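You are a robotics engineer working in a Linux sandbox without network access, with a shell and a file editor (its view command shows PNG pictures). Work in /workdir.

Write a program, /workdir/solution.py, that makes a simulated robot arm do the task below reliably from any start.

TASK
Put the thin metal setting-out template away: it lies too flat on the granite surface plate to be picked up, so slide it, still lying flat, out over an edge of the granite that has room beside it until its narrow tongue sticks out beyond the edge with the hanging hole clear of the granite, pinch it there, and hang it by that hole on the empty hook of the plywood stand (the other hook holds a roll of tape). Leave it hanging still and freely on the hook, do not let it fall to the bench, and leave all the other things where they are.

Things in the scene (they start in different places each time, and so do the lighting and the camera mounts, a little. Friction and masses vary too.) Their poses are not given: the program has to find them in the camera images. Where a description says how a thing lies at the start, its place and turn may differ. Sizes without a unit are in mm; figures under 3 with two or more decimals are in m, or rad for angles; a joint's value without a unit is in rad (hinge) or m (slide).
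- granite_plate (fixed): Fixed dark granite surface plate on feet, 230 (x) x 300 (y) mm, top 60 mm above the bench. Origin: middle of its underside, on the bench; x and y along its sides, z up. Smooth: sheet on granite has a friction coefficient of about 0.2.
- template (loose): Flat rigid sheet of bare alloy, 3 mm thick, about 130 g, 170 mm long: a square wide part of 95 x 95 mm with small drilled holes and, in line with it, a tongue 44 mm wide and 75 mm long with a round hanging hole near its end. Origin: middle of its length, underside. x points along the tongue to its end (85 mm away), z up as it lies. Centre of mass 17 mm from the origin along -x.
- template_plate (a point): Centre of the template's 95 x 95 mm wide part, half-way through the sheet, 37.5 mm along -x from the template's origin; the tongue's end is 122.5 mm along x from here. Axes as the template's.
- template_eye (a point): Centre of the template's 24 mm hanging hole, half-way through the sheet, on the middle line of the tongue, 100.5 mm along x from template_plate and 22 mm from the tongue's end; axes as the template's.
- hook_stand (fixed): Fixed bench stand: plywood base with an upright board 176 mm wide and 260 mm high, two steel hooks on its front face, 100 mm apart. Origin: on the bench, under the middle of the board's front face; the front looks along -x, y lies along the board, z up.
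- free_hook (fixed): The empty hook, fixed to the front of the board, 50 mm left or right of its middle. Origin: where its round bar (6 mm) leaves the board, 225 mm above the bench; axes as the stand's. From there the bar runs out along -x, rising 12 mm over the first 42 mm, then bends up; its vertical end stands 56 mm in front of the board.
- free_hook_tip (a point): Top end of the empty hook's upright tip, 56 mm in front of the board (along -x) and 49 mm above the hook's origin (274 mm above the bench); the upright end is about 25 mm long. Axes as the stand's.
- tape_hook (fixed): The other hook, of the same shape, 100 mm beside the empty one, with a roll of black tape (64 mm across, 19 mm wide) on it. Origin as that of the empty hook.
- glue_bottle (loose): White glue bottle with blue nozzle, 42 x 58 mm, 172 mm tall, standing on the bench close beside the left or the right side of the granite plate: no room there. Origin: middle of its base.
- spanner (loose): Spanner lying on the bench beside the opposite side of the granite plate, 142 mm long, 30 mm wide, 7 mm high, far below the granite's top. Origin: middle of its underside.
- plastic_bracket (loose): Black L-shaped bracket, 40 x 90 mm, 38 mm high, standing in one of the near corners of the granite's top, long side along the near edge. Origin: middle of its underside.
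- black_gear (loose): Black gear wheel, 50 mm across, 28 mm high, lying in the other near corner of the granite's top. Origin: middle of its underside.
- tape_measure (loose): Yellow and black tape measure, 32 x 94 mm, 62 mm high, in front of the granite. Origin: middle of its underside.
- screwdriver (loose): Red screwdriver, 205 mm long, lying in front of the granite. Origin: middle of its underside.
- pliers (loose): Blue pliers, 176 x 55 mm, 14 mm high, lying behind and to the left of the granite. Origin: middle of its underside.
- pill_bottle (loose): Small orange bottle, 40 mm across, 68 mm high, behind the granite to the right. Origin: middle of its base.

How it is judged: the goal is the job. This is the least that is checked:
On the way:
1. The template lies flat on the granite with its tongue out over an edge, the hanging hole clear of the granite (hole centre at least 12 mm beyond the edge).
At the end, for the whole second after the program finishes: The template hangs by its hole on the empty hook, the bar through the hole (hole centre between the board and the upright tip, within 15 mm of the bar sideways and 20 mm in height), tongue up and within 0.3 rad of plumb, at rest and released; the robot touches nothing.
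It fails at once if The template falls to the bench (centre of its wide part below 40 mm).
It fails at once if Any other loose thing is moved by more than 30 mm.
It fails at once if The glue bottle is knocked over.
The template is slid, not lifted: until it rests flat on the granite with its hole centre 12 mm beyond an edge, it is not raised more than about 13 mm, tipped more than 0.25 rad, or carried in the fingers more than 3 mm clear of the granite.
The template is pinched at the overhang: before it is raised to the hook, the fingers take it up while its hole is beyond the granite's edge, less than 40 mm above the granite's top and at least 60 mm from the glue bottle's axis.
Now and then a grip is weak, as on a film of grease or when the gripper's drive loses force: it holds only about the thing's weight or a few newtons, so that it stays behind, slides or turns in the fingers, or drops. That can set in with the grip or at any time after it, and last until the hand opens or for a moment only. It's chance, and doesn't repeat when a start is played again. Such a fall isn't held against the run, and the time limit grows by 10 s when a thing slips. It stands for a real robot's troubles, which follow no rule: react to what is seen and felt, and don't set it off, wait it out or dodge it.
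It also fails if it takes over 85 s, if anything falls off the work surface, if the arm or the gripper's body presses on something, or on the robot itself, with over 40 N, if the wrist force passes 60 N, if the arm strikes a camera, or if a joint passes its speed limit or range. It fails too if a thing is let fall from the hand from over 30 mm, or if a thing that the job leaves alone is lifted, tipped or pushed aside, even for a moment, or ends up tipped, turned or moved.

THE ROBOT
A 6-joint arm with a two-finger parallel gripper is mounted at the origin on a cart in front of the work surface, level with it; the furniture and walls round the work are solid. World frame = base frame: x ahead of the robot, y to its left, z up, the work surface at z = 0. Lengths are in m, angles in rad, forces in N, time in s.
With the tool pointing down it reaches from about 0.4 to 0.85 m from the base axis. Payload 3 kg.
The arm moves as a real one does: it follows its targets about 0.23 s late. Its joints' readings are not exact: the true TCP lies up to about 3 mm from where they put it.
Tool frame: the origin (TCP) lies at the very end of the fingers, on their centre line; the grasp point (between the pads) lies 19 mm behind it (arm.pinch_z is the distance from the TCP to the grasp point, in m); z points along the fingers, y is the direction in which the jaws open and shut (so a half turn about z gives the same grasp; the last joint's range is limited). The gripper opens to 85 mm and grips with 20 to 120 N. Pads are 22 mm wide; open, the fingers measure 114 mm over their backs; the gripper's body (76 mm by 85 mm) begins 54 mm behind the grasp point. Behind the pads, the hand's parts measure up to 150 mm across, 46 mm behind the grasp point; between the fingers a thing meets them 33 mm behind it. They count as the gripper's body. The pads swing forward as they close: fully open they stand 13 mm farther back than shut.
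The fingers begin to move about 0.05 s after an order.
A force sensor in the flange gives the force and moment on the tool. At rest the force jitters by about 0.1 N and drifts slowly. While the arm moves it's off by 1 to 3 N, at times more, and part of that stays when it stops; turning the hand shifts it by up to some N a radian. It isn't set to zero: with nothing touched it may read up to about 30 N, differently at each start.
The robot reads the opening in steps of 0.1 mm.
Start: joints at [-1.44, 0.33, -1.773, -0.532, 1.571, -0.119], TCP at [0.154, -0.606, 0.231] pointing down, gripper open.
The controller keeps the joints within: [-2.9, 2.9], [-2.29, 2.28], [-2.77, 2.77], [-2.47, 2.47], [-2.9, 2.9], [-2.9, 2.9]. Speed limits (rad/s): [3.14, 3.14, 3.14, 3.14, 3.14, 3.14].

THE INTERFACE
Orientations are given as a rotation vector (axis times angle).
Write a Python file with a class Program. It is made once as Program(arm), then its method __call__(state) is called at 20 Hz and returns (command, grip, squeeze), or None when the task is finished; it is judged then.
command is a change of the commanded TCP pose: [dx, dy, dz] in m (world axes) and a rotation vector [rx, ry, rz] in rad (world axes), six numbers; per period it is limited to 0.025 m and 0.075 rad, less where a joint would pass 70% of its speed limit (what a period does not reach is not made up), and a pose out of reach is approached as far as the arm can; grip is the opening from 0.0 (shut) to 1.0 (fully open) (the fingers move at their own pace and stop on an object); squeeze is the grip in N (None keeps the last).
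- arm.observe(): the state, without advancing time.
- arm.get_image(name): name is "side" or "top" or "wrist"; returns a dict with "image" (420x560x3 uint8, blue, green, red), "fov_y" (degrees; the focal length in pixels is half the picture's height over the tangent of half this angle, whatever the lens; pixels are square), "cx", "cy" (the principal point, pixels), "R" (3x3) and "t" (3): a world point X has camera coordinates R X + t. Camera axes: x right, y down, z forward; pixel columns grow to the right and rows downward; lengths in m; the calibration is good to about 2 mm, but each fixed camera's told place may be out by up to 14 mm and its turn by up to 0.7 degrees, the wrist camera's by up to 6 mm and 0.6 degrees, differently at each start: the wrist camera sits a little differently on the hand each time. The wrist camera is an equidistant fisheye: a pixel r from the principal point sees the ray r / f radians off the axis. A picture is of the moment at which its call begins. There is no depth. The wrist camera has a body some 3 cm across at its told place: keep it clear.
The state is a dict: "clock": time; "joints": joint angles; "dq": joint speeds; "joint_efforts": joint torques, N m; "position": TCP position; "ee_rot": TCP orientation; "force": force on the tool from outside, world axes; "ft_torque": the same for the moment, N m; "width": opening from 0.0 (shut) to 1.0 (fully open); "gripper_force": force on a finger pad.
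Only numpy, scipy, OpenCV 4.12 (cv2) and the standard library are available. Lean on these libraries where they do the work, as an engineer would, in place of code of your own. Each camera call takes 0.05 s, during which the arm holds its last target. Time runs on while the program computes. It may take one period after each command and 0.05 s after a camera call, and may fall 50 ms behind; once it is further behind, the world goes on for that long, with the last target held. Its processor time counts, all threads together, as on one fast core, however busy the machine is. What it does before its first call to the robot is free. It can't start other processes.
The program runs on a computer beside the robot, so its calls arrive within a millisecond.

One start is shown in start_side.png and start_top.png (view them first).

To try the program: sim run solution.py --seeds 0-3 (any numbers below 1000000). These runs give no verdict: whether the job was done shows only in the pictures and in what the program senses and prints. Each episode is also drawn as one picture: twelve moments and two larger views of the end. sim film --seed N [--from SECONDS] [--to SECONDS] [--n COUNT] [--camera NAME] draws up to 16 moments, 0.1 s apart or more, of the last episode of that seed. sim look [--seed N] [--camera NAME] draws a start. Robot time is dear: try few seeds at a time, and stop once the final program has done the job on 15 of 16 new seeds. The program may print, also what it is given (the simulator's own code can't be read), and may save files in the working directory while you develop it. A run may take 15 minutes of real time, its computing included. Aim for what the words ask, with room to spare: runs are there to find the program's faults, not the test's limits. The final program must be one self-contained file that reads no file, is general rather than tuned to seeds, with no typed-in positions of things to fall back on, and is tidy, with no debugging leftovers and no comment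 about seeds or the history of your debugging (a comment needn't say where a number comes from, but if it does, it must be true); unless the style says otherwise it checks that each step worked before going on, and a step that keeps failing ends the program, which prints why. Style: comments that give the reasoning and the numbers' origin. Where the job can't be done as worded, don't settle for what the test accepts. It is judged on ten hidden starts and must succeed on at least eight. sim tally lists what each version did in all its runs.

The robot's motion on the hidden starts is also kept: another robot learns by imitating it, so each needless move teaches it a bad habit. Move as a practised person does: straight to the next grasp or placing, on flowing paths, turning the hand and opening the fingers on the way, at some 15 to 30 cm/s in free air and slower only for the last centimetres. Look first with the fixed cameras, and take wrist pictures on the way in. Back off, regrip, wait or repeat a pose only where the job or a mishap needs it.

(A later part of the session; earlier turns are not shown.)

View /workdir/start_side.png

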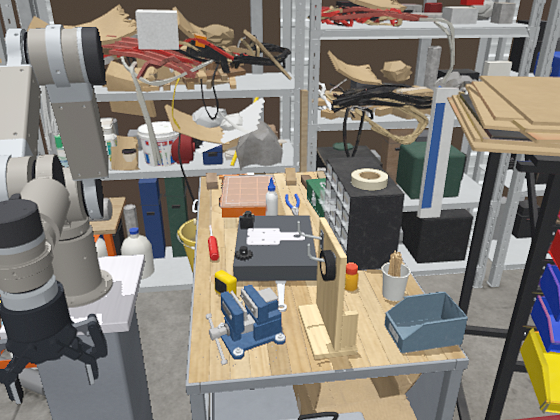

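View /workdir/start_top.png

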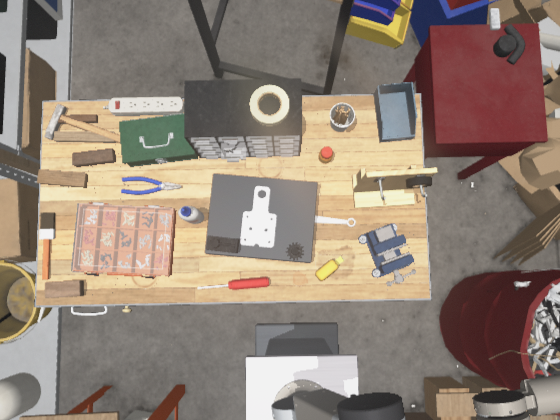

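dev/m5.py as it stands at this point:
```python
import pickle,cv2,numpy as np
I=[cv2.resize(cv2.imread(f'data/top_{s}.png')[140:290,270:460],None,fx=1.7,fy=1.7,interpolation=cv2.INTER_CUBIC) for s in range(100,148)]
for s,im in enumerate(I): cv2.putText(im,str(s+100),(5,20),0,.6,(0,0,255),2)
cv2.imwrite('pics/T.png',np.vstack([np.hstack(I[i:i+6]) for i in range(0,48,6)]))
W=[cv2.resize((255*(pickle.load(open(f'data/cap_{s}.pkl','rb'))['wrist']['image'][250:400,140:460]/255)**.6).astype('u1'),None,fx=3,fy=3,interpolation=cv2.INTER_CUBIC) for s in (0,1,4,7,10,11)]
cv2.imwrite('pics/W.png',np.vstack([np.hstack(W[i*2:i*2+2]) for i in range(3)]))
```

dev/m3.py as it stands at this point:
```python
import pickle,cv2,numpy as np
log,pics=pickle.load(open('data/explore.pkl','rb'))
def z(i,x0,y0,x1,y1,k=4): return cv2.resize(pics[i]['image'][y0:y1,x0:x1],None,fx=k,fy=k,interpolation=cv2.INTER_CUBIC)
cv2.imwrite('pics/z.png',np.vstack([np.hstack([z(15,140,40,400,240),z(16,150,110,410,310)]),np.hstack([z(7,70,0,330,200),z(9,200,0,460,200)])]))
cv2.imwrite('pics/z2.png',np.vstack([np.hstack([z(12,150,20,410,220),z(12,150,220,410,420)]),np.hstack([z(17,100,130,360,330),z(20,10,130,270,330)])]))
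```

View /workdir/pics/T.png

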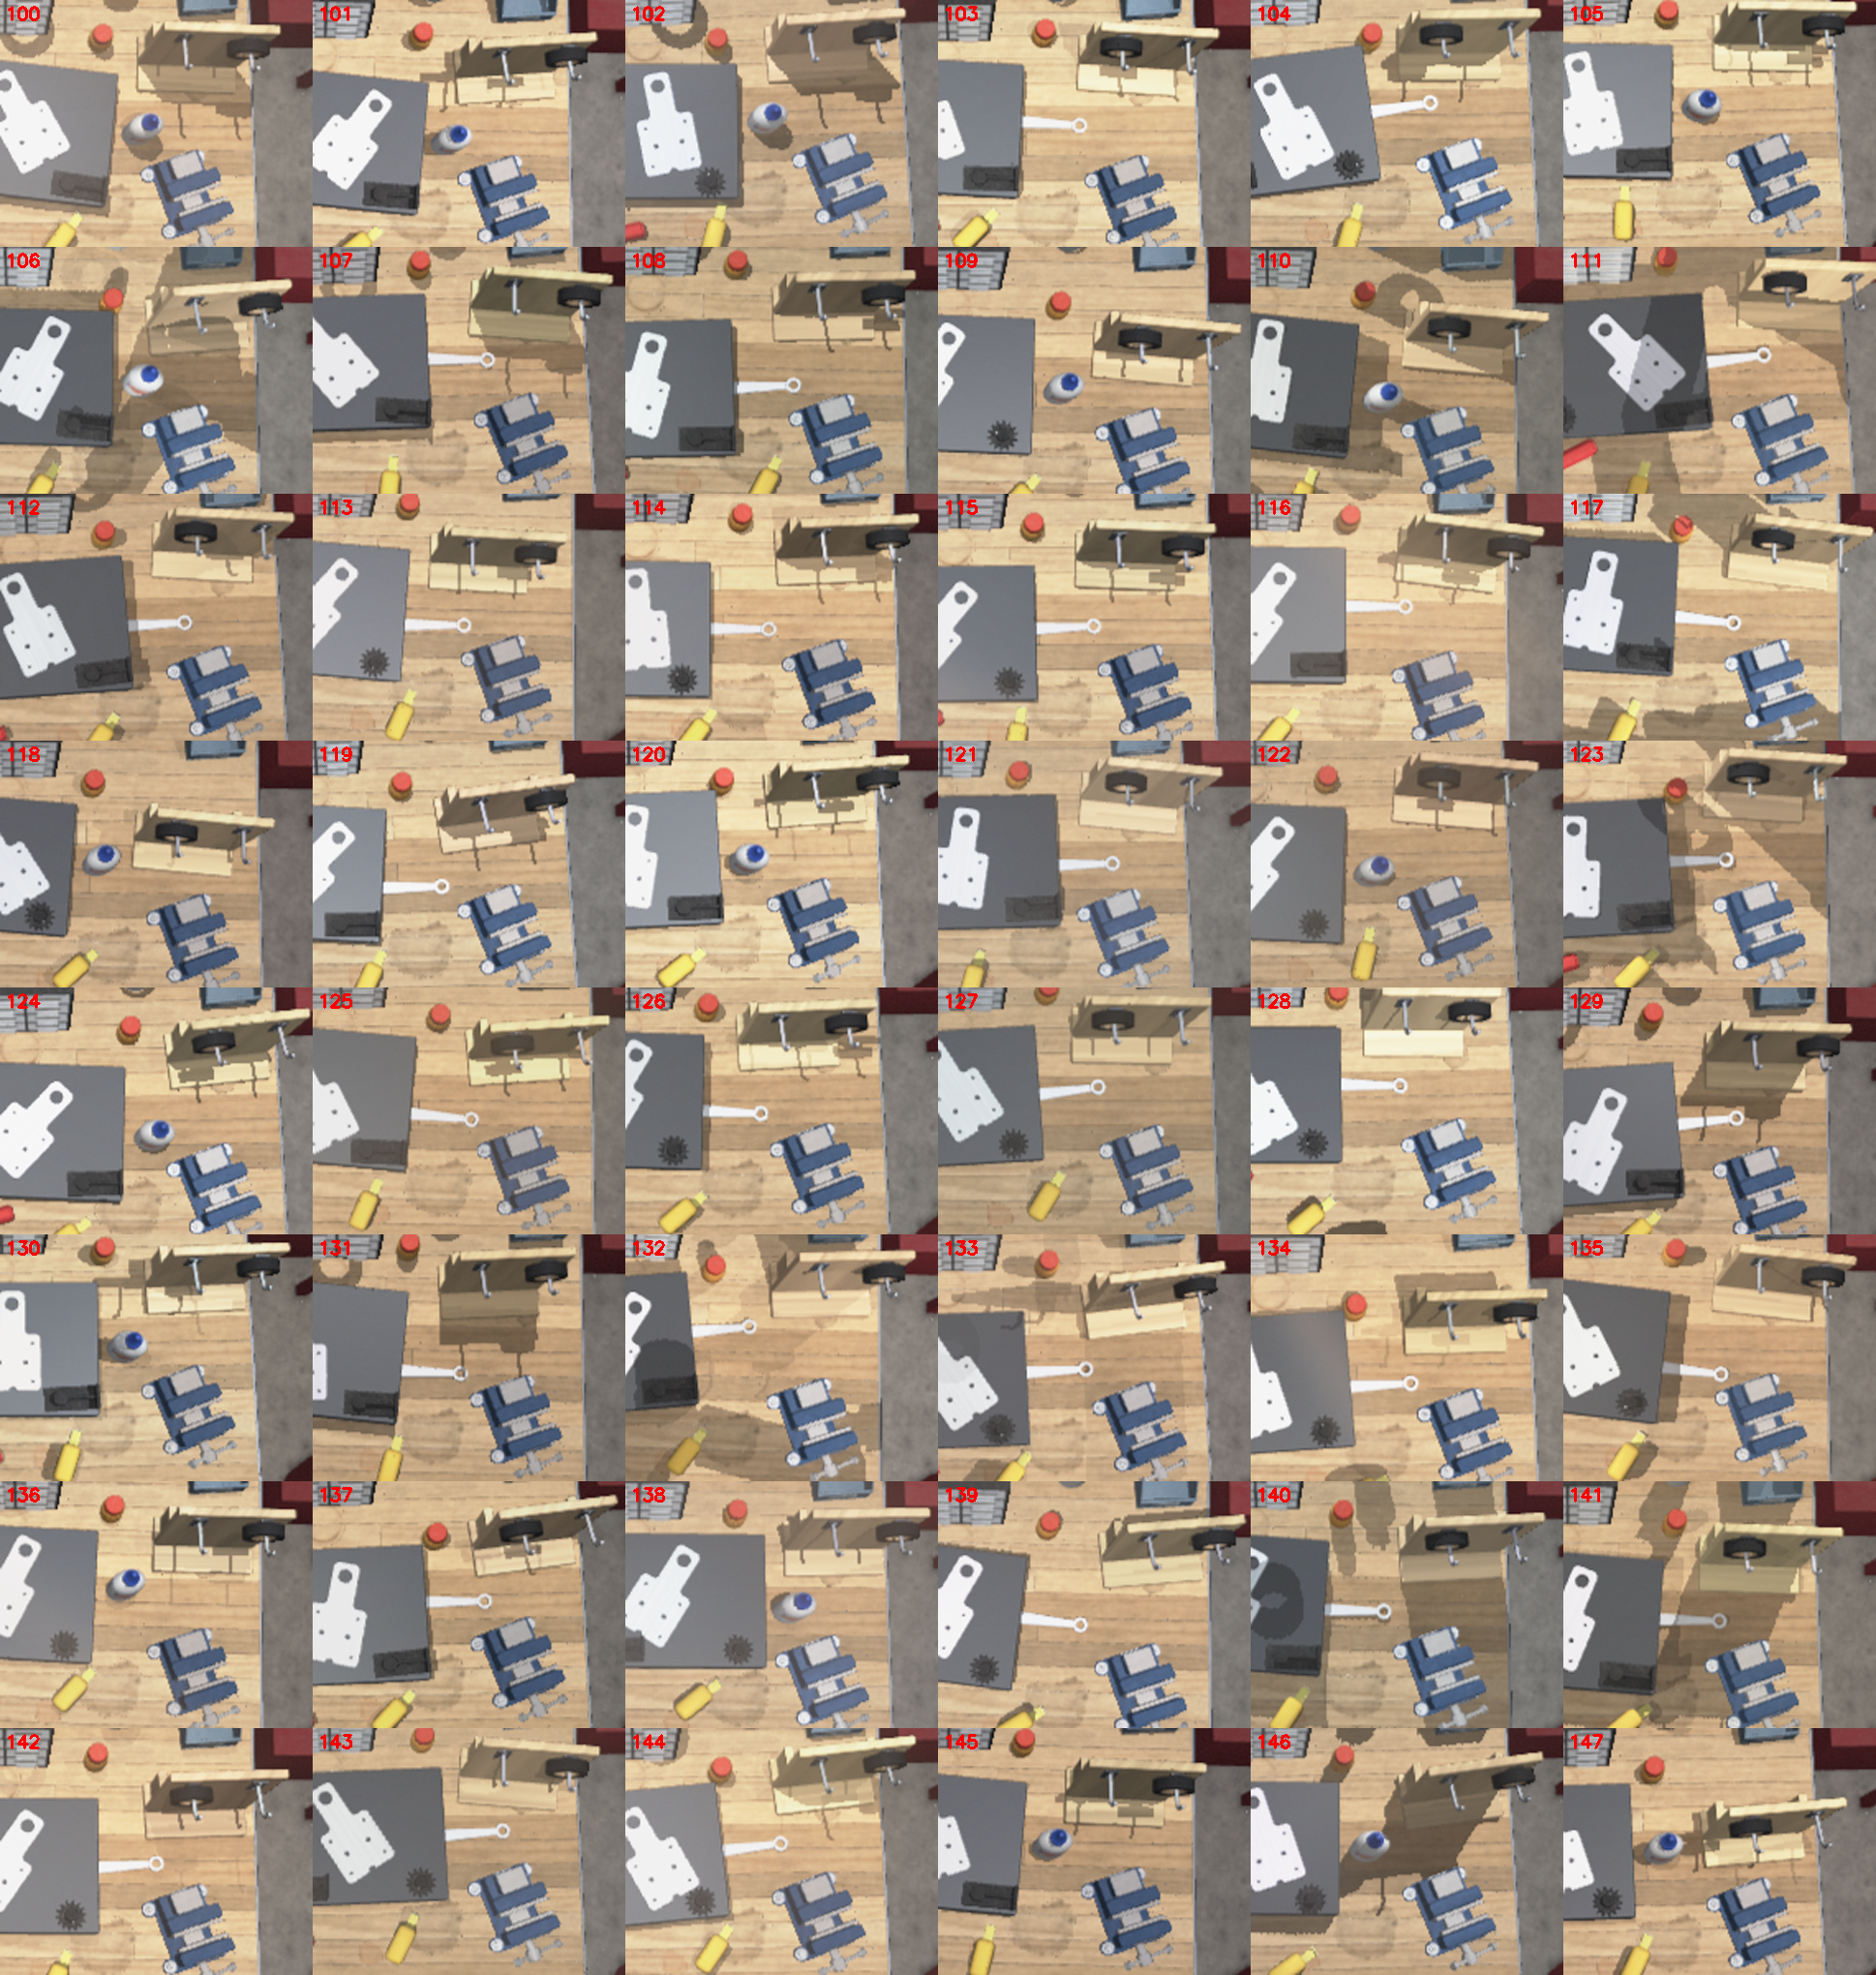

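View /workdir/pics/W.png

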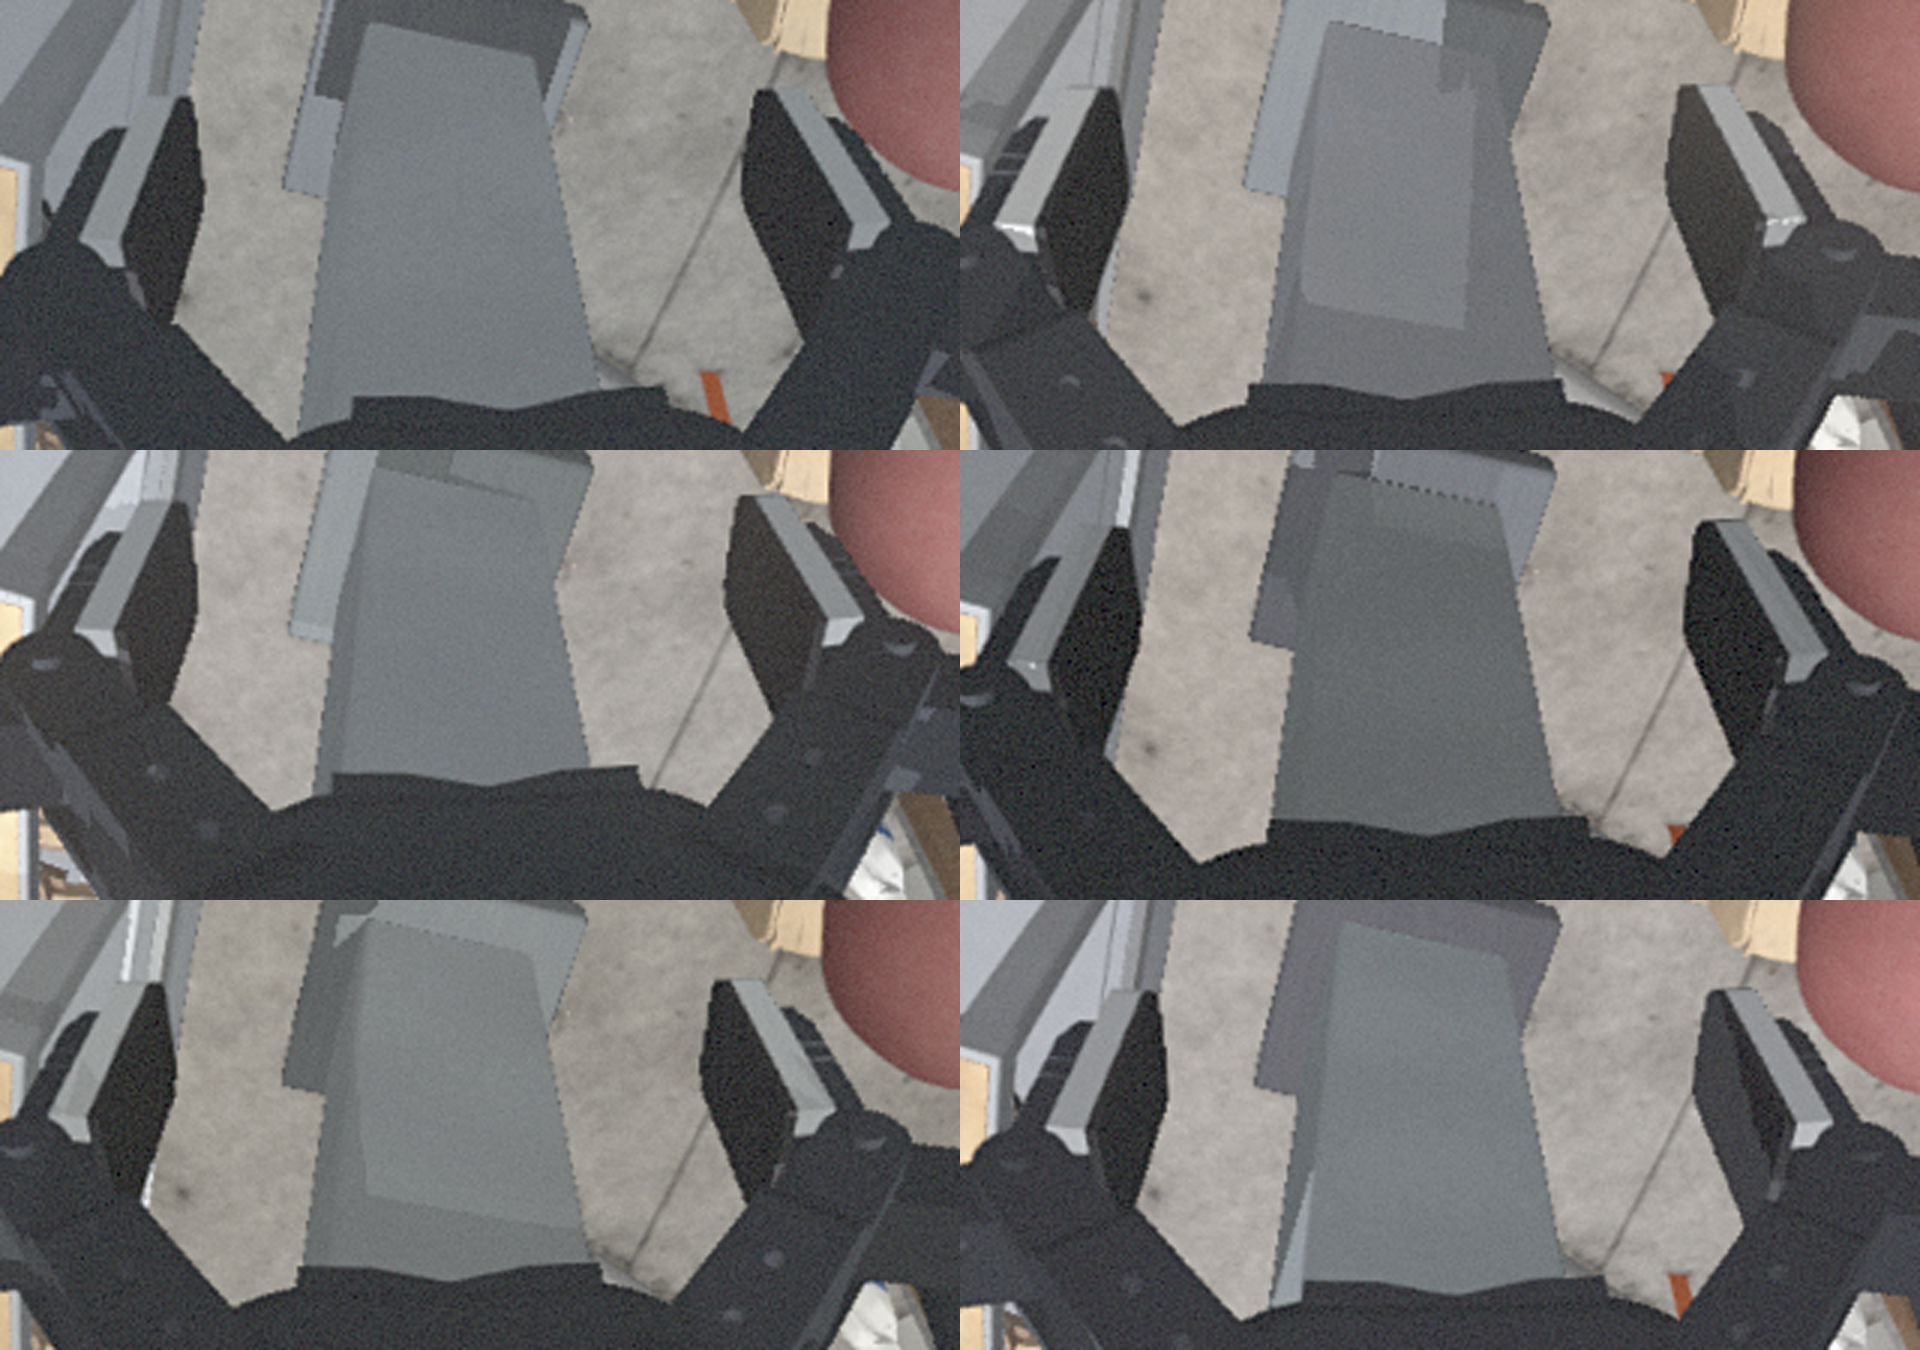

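```bash
cd /workdir; cat > dev/vision.py <<'E'
import cv2
import numpy as np
from scipy.optimize import least_squares
from scipy.spatial.transform import Rotation, Slerp

cv2.setNumThreads(1)

# ---- Sizes from the task description (m) ----
GRANITE_HALF = np.array([0.115, 0.150])
GRANITE_TOP = 0.060
SHEET = 0.003
# Along the template, from the centre of its wide part.
WIDE_HALF, EYE, TONGUE_END, MASS_CENTRE = 0.0475, 0.1005, 0.1225, 0.0205
TONGUE_HALF, EYE_RADIUS = 0.022, 0.012
BOARD_HALF, BOARD_TOP, HOOK_OFFSET, BAR_RADIUS = 0.088, 0.260, 0.050, 0.003
# The hook's centre line as (x, z) in the stand's frame: root, start and end of the bend, tip.
HOOK = np.array([[0.0, 0.225], [-0.042, 0.237], [-0.056, 0.249], [-0.056, 0.274]])
OPENING, PAD_HALF, PAD_SWING = 0.085, 0.011, 0.013
BOTTLE_TOP = 0.172

X, Y, Z = np.eye(3)


class Pose:
    """A rigid placement: rotation matrix R and position p. Calling it maps points."""

    def __init__(self, p=(0, 0, 0), R=np.eye(3)):
        self.p, self.R = np.array(p, float), R

    def __call__(self, points):
        return np.asarray(points) @ self.R.T + self.p

    def __mul__(self, other):
        return Pose(self(other.p), self.R @ other.R)

    def inv(self):
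        return Pose(-self.p @ self.R, self.R.T)

    def moved(self, offset):
        return Pose(self.p + offset, self.R)

    @property
    def yaw(self):
        return np.arctan2(self.R[1, 0], self.R[0, 0])


def turn(rotvec):
    return cv2.Rodrigues(np.array(rotvec, float))[0]


def flat(x, y, z, yaw):
    return Pose((x, y, z), turn(yaw * Z))


# ======================================================================================
# Vision: known outlines are fitted to the edges in the pictures
# ======================================================================================

# Weights on log(blue, green, red) that make a thing stand out from what lies round it.
DARK = np.array([-1, -1, -1]) / 3
METAL = np.array([2.0, 0, -1.0])      # brighter than granite, bluer than wood
STONE = np.array([1.0, 0, -2.0])      # darker and less red than wood
LOG = np.log(np.arange(256) + 20).astype(np.float32)


class View:
    """One picture with its camera model; `shift` corrects the camera's told place."""

    def __init__(self, shot, fisheye=False, shift=0.0):
        self.image = shot["image"]
        self.log = cv2.LUT(self.image, LOG)
        self.R = np.array(shot["R"])
        self.eye = -self.R.T @ shot["t"] + shift
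        self.focal = self.image.shape[0] / 2 / np.tan(np.radians(shot["fov_y"]) / 2)
        self.centre = np.array([shot["cx"], shot["cy"]])
        self.fisheye = fisheye

    def pixels(self, points):
        c = (points - self.eye) @ self.R.T
        r = np.hypot(c[..., :1], c[..., 1:2]) + 1e-12
        scale = np.arctan2(r, c[..., 2:]) / r if self.fisheye else 1 / c[..., 2:]
        return self.focal * scale * c[..., :2] + self.centre

    def sample(self, pixels):
        return cv2.remap(self.log, pixels.astype(np.float32), None, cv2.INTER_LINEAR,
                         borderMode=cv2.BORDER_REPLICATE)

    def inside(self, pixels):
        return np.all((pixels > 3) & (pixels < np.array(self.image.shape[1::-1]) - 4), axis=-1)

    def plan(self, frame, half_x, half_y, step):
        """The picture laid on the x-y plane of `frame`, and the place of each cell."""
        x, y = np.meshgrid(np.arange(-half_x, half_x, step), np.arange(-half_y, half_y, step),
                           indexing="ij")
        places = frame(np.dstack([x, y, 0 * x]))
        return self.sample(self.pixels(places)), places


class Edges:
    """Points on a thing's outline with their tangents, outward normals and colour weights.

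    A weight of zero stands for an edge whose contrast may be of either sign.
    """

    def __init__(self, *arrays):
        self.arrays = [np.array(a, float) for a in np.broadcast_arrays(*arrays)]
        self.points, self.along, self.out, self.colour = self.arrays

    def __add__(self, other):
        return Edges(*map(np.vstack, zip(self.arrays, other.arrays)))

    def where(self, keep):
        return Edges(*(a[keep] for a in self.arrays))


def line(a, b, out, colour, n):
    return Edges(np.linspace(a, b, n), np.subtract(b, a) / np.linalg.norm(np.subtract(b, a)),
                 out, colour)


def arc(centre, radius, u, v, colour, angles, sign=1):
    c, s = np.cos(angles)[:, None], np.sin(angles)[:, None]
    return Edges(centre + radius * (c * u + s * v), c * v - s * u, sign * (c * u + s * v), colour)


def pad_outline(eye):
    """The black faces of the fully open pads, in the tool frame."""
    parts = []
    for side in (-1, 1):
        y = side * OPENING / 2
        tip, back = -PAD_SWING, -PAD_SWING - 0.025
        parts += [line((-0.009, y, tip), (0.009, y, tip), Z, DARK, 8),
                  line((-PAD_HALF, y, tip - 0.002), (-PAD_HALF, y, back), -X, DARK, 10),
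                  line((PAD_HALF, y + side * 0.0015, tip - 0.004),
                       (PAD_HALF, y + side * 0.0015, back), X, DARK, 10)]
    return sum(parts[1:], parts[0])


def template_outline(eye):
    """The top face's rim, leaving out the rounded corners and the notch at the back."""
    z, w, t = SHEET / 2, WIDE_HALF, TONGUE_HALF
    edges = arc(np.array([EYE, 0, z]), EYE_RADIUS, X, Y, METAL, np.arange(16) * np.pi / 8, -1)
    edges += line((TONGUE_END, -0.011, z), (TONGUE_END, 0.011, z), X, METAL, 8)
    for s in (-1, 1):
        edges += line((w + 0.009, s * t, z), (TONGUE_END - 0.011, s * t, z), s * Y, METAL, 12)
        edges += line((w, s * 0.030, z), (w, s * 0.039, z), X, METAL, 3)
        edges += line((-0.038, s * w, z), (0.038, s * w, z), s * Y, METAL, 10)
        edges += line((-w, s * 0.010, z), (-w, s * 0.038, z), -X, METAL, 4)
    return edges


def granite_outline(eye):
    """The top face's edges that stand out against the bench: those whose side is hidden."""
    (a, b), z = GRANITE_HALF, GRANITE_TOP
    parts = []
    for s in (-1, 1):
        parts += [line((s * a, -0.9 * b, z), (s * a, 0.9 * b, z), s * X, STONE, 14),
                  line((-0.5 * a, s * b, z), (0.9 * a, s * b, z), s * Y, STONE, 14)]
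    edges = sum(parts[1:], parts[0])
    sight = eye - edges.points
    return edges.where(np.sum(sight * edges.out, axis=1) < 0.06 * sight[:, 2])


def hook_outline(y, eye):
    """Both silhouette lines of the round bar, and the cap at its tip."""
    knots = np.c_[HOOK[:, 0], np.full(4, y), HOOK[:, 1]]
    sight = (eye - knots[3]) / np.linalg.norm(eye - knots[3])
    up = Z - sight * sight[2]
    up /= np.linalg.norm(up)
    edges = arc(knots[3], BAR_RADIUS, up, np.cross(sight, up), METAL, np.linspace(-1.4, 1.4, 7))
    for a, b, n in ((knots[0] * 0.8 + knots[1] * 0.2, knots[1], 8), (knots[2], knots[3], 4)):
        out = np.cross(b - a, eye - a)
        out /= np.linalg.norm(out)
        for s in (-1, 1):
            edges += line(a + s * BAR_RADIUS * out, b + s * BAR_RADIUS * out, s * out, METAL, n)
    return edges


def stand_outline(free_y, eye):
    """The empty hook and the rim of the board."""
    b, top, either = BOARD_HALF, BOARD_TOP, np.zeros(3)
    edges = hook_outline(free_y, eye)
    edges += line((0, -0.9 * b, top), (0, 0.9 * b, top), -X, either, 14)
    edges += line((0.012, -0.9 * b, top), (0.012, 0.9 * b, top), X, either, 8)
    for s in (-1, 1):
        edges += line((0, s * b, 0.14), (0, s * b, top - 0.01), s * Y, either, 6)
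    return edges


def edge_profiles(view, edges, pose, reach):
    """For each outline point, its pixel, its normal there and the edge strength along it."""
    pixel = view.pixels(pose(edges.points))
    along = view.pixels(pose(edges.points + 1e-4 * edges.along)) - pixel
    out = view.pixels(pose(edges.points + 1e-4 * edges.out)) - pixel
    along /= np.linalg.norm(along, axis=1, keepdims=True)
    normal = along[:, ::-1] * [1, -1]
    normal *= np.sign(np.sum(normal * out, axis=1, keepdims=True))
    across = pixel[:, None] + np.arange(-reach - 1, reach + 2)[:, None] * normal[:, None]
    colour = sum(view.sample(across + k * along[:, None]) for k in (-1, 0, 1)) / 3
    step = colour[:, :-2] - colour[:, 2:]
    strength = np.where(edges.colour.any(axis=1)[:, None],
                        np.einsum("ijk,ik->ij", step, edges.colour), np.abs(step).max(axis=2))
    return pixel, normal, strength * view.inside(across[:, 1:-1])


def fit(views, outline, place, spread, search=7):
    """Fit a thing's outline to the pictures.

    place(q) gives its pose, q = 0 being the guess and `spread` about how far each number
    may be out. The first three numbers are searched over that range, then all are refined.
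    Returns q and the share of the outline in view that lies on an edge of the picture.
    """
    spread = np.array(spread, float)
    q = np.zeros(len(spread))
    guess = place(q)
    seen = []
    for view in views:
        edges = outline(guess.inv()(view.eye))
        keep = view.inside(view.pixels(guess(edges.points)))
        if keep.any():
            seen.append((view, edges.where(keep)))
    if not seen:
        return q, 0.0

    def measure(reach):
        pose = place(q * spread)
        pixel, normal, strength = map(np.vstack, zip(*(
            edge_profiles(view, edges, pose, reach) for view, edges in seen)))
        nudged = [place((q + 1e-3 * e) * spread) for e in np.eye(len(q))]
        moved = np.array([np.vstack([view.pixels(p(edges.points)) for view, edges in seen])
                          for p in nudged])
        return np.sum((moved - pixel) * normal, axis=2).T / 1e-3, strength

    # Coarse search. An outline point slides along its normal nearly linearly with q, so
    # each trial pose is scored by look-ups in the profiles, blurred to the grid's pitch.
    slope, _ = measure(1)
    axis = np.linspace(-1, 1, 2 * search + 1)
    grid = np.stack(np.meshgrid(axis, axis, axis), axis=-1).reshape(-1, 3)
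    shifts = np.rint(grid @ slope[:, :3].T).astype(int)
    reach = np.abs(shifts).max() + 1
    blur = max(0.6, np.median(np.linalg.norm(slope[:, :3], axis=1)) / search / 2)
    strength = np.clip(measure(reach)[1], 0, 0.4)
    strength = cv2.GaussianBlur(strength, (2 * int(3 * blur) + 1, 1), blur)
    score = strength[np.arange(len(slope)), shifts + reach].mean(axis=1)
    q[:3] = grid[np.argmax(score * (1 - 0.02 * np.sum(grid ** 2, axis=1)))]

    for reach in (4, 3, 2):
        slope, strength = measure(reach + 1)
        rows = np.arange(len(slope))
        peak = 1 + np.argmax(strength[:, 1:-1], axis=1)
        a, b, c = (strength[rows, peak + k] for k in (-1, 0, 1))
        found = (b > 0.12) & (b >= a) & (b >= c)
        offset = peak - reach - 1 + 0.5 * (a - c) / np.minimum(a - 2 * b + c, -1e-6)
        A, offset = np.vstack([slope[found], np.eye(len(q))]), np.r_[offset[found], -q]
        dq = least_squares(lambda d: A @ d - offset, 0 * q, lambda d: A, loss="cauchy",
                           f_scale=reach / 3, max_nfev=5).x
        q += dq
    return q * spread, np.sum(np.abs(A @ dq - offset)[:-len(q)] < 1.0) / len(slope)


def fit_flat(views, outline, guess, shift, twist, height=0.0, search=7):
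    """Fit a thing that lies or stands flat: x, y, turn and, if `height` is given, z."""
    def place(q):
        return flat(*(guess.p + [q[0], q[1], q[3]]), guess.yaw + q[2])
    q, support = fit(views, outline, place, (shift, shift, twist, height), search)
    return place(q), support


def mount_error(view, hand):
    """How far the wrist camera is from its told place (tool frame), from the open pads."""
    q, support = fit([view], pad_outline, lambda q: hand * Pose(q), (0.008, 0.008, 0.008))
    return -q, support
E
cat > dev/t1.py <<'E'
import pickle,time
from vision import *
np.set_printoptions(precision=1,suppress=True,linewidth=200)
def draw(view,outline,pose,box=None,k=3):
    im=cv2.resize((255*(view.image/255)**.7).astype('u1'),None,fx=k,fy=k,interpolation=cv2.INTER_CUBIC)
    e=outline(pose.inv()(view.eye)); px=view.pixels(pose(e.points))
    for u in px: cv2.circle(im,tuple(np.rint(((u+.5)*k-.5)*8).astype(int)),10,(0,0,255),-1,cv2.LINE_AA,3)
    if box: im=im[box[1]*k:box[3]*k,box[0]*k:box[2]*k]
    return im
def tcp(st): return Pose(st['position'],turn(st['ee_rot']))
if __name__=='__main__':
    Q=[];I=[]
    for s in range(12):
        d=pickle.load(open(f'data/cap_{s}.pkl','rb')); h=tcp(d['state']); t=time.time()
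        q,sup=mount_error(View(d['wrist'],True),h); print(s,q*1000,'%.2f %.3f'%(sup,time.time()-t)); Q.append(q)
        I.append(draw(View(d['wrist'],True,h.R@q),pad_outline,h,(150,260,460,380)))
    print(np.mean(Q,0)*1000)
    cv2.imwrite('pics/W.png',np.vstack([np.hstack(I[i*2:i*2+2]) for i in range(3)]))
    log,pics=pickle.load(open('data/explore.pkl','rb'))
    h=tcp(log[0]); m,_=mount_error(View(pics[2],True),h)
    C0=Pose(pics[2]['t'],pics[2]['R']).inv(); HC=h.inv()*C0; print(HC.p*1000)
    I=[]
    for mm in (0*m,m):
      print(mm*1000)
      for i in (7,9,10,11,12,13,14,15):
        H=Pose(pics[i]['t'],pics[i]['R']).inv()*HC.inv(); v=View(pics[i],True,H.R@mm)
        t=time.time(); T,s1=fit_flat([v],template_outline,flat(.522,.106,.0615,0),.015,.08,.005); t=time.time()-t
        G,s2=fit_flat([v],granite_outline,flat(.56,.095,0,-.07),.02,.05,.003)
        S,s3=fit_flat([v],lambda e:stand_outline(-.05,e),flat(.62,-.2,0,.17),.02,.08,.005)
        print(i,'T',T.p*1000,'%.3f %.2f'%(T.yaw,s1),'G',G.p*1000,'%.3f %.2f'%(G.yaw,s2),'S',S.p*1000,'%.3f %.2f'%(S.yaw,s3),'%.3f'%t, 'lag',(H.p-pics[i]['st']['position'])*1000)
    for i,b in ((7,(70,0,330,200)),(9,(260,0,520,200)),(15,(140,40,400,240)),(16,(150,110,410,310))):
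        H=Pose(pics[i]['t'],pics[i]['R']).inv()*HC.inv(); v=View(pics[i],True,H.R@m)
        I.append(draw(v,lambda e:stand_outline(-.05,e),S,b,4))
    cv2.imwrite('pics/z.png',np.vstack([np.hstack(I[:2]),np.hstack(I[2:])]))
E
OMP_NUM_THREADS=1 python3 dev/t1.py
```

View /workdir/pics/W.png

View /workdir/pics/z.png

```text
0 [ 1.9 -3.1  3.8] 0.98 0.015
1 [1.2 2.8 3. ] 0.98 0.010
2 [ 3.4 -1.8  1.7] 0.98 0.010
3 [-1.6 -1.3  4.5] 0.98 0.010
4 [-2.1 -1.3 -2.7] 0.98 0.009
5 [-5.1 -2.4 -0.5] 0.98 0.008
6 [-1.3 -3.   6.2] 0.96 0.011
7 [-1.2  0.4  3.6] 0.98 0.009
8 [0.3 1.1 3.7] 0.96 0.009
9 [-1.2 -3.5  3.5] 1.00 0.009
10 [ 2.5  2.6 -0.8] 0.98 0.010
11 [ 3.7 -2.7  0.7] 0.98 0.009
[ 0.  -1.   2.2]
[  84.7   -4.9 -143.1]
[-0. -0.  0.]
7 T [518.5 113.   66.9] 0.023 1.00 G [559.7  95.   -1.4] -0.073 1.00 S [ 635.8 -206.6    0.4] 0.102 0.63 0.010 lag [ 0.  0. -0.]
9 T [520.  113.2  65.8] 0.024 1.00 G [561.2 102.1  -1.4] -0.074 1.00 S [ 606.3 -216.6    2.2] 0.169 0.34 0.007 lag [0. 0. 0.]
10 T [521.6 113.   65.8] 0.026 1.00 G [562.4  99.7  -0.5] -0.073 1.00 S [ 603.5 -176.1   -3.5] 0.183 0.45 0.009 lag [-0. -0. -0.]
11 T [523.1 113.2  65.9] 0.027 0.95 G [563.4  99.2  -0.5] -0.073 0.98 S [ 620. -200.    0.] 0.170 0.00 0.009 lag [ 0. -0.  0.]
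12 T [523.9 113.2  64.6] 0.026 0.93 G [563.8  99.1   0.1] -0.071 0.83 S [ 620. -200.    0.] 0.170 0.00 0.009 lag [0. 0. 0.]
13 T [521.5 111.5  65.7] 0.035 0.80 G [562.5  99.3  -0.2] -0.072 0.68 S [ 620. -200.    0.] 0.170 0.00 0.009 lag [ 0.  0. -0.]
14 T [519.5 113.3  66.5] 0.025 1.00 G [560.8 101.9  -1.4] -0.074 1.00 S [ 635.3 -204.1    4.6] 0.126 0.65 0.007 lag [-0.  0. -0.]
15 T [518.6 111.5  66.5] 0.024 1.00 G [559.9 101.8  -1.9] -0.072 1.00 S [ 634.7 -207.1    2.7] 0.110 0.68 0.007 lag [-0. -0.  0.]
[-1.6 -1.3  4.5]
7 T [518.9 114.1  62.3] 0.023 1.00 G [560.2  95.   -6.3] -0.072 1.00 S [ 636.1 -205.4   -4. ] 0.102 0.62 0.008 lag [ 0.  0. -0.]
9 T [519.8 114.4  61.2] 0.024 1.00 G [561.  103.4  -6.2] -0.074 1.00 S [ 637.3 -204.9   -3.1] 0.119 0.63 0.009 lag [0. 0. 0.]
10 T [520.6 114.3  61.2] 0.026 1.00 G [561.4 101.1  -5.2] -0.073 1.00 S [ 614.5 -213.7    0.3] 0.184 0.20 0.008 lag [-0. -0. -0.]
11 T [521.4 114.5  61.4] 0.027 0.95 G [561.7 100.5  -5. ] -0.073 0.98 S [ 620. -200.    0.] 0.170 0.00 0.010 lag [ 0. -0.  0.]
12 T [522.2 114.5  60.2] 0.026 0.93 G [567.1 104.7   0.8] -0.067 0.46 S [ 620. -200.    0.] 0.170 0.00 0.009 lag [0. 0. 0.]
13 T [522.5 113.3  61.3] 0.035 0.82 G [561.6 101.7  -1.1] -0.073 0.54 S [ 620. -200.    0.] 0.170 0.00 0.009 lag [ 0.  0. -0.]
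14 T [519.7 114.5  61.8] 0.025 1.00 G [561.  103.3  -6.2] -0.074 1.00 S [ 635.4 -202.7   -0.1] 0.126 0.67 0.007 lag [-0.  0. -0.]
15 T [519.6 112.8  62.1] 0.024 1.00 G [560.9 103.3  -6.5] -0.072 1.00 S [ 634.8 -205.5   -0.7] 0.112 0.68 0.008 lag [-0. -0.  0.]
```

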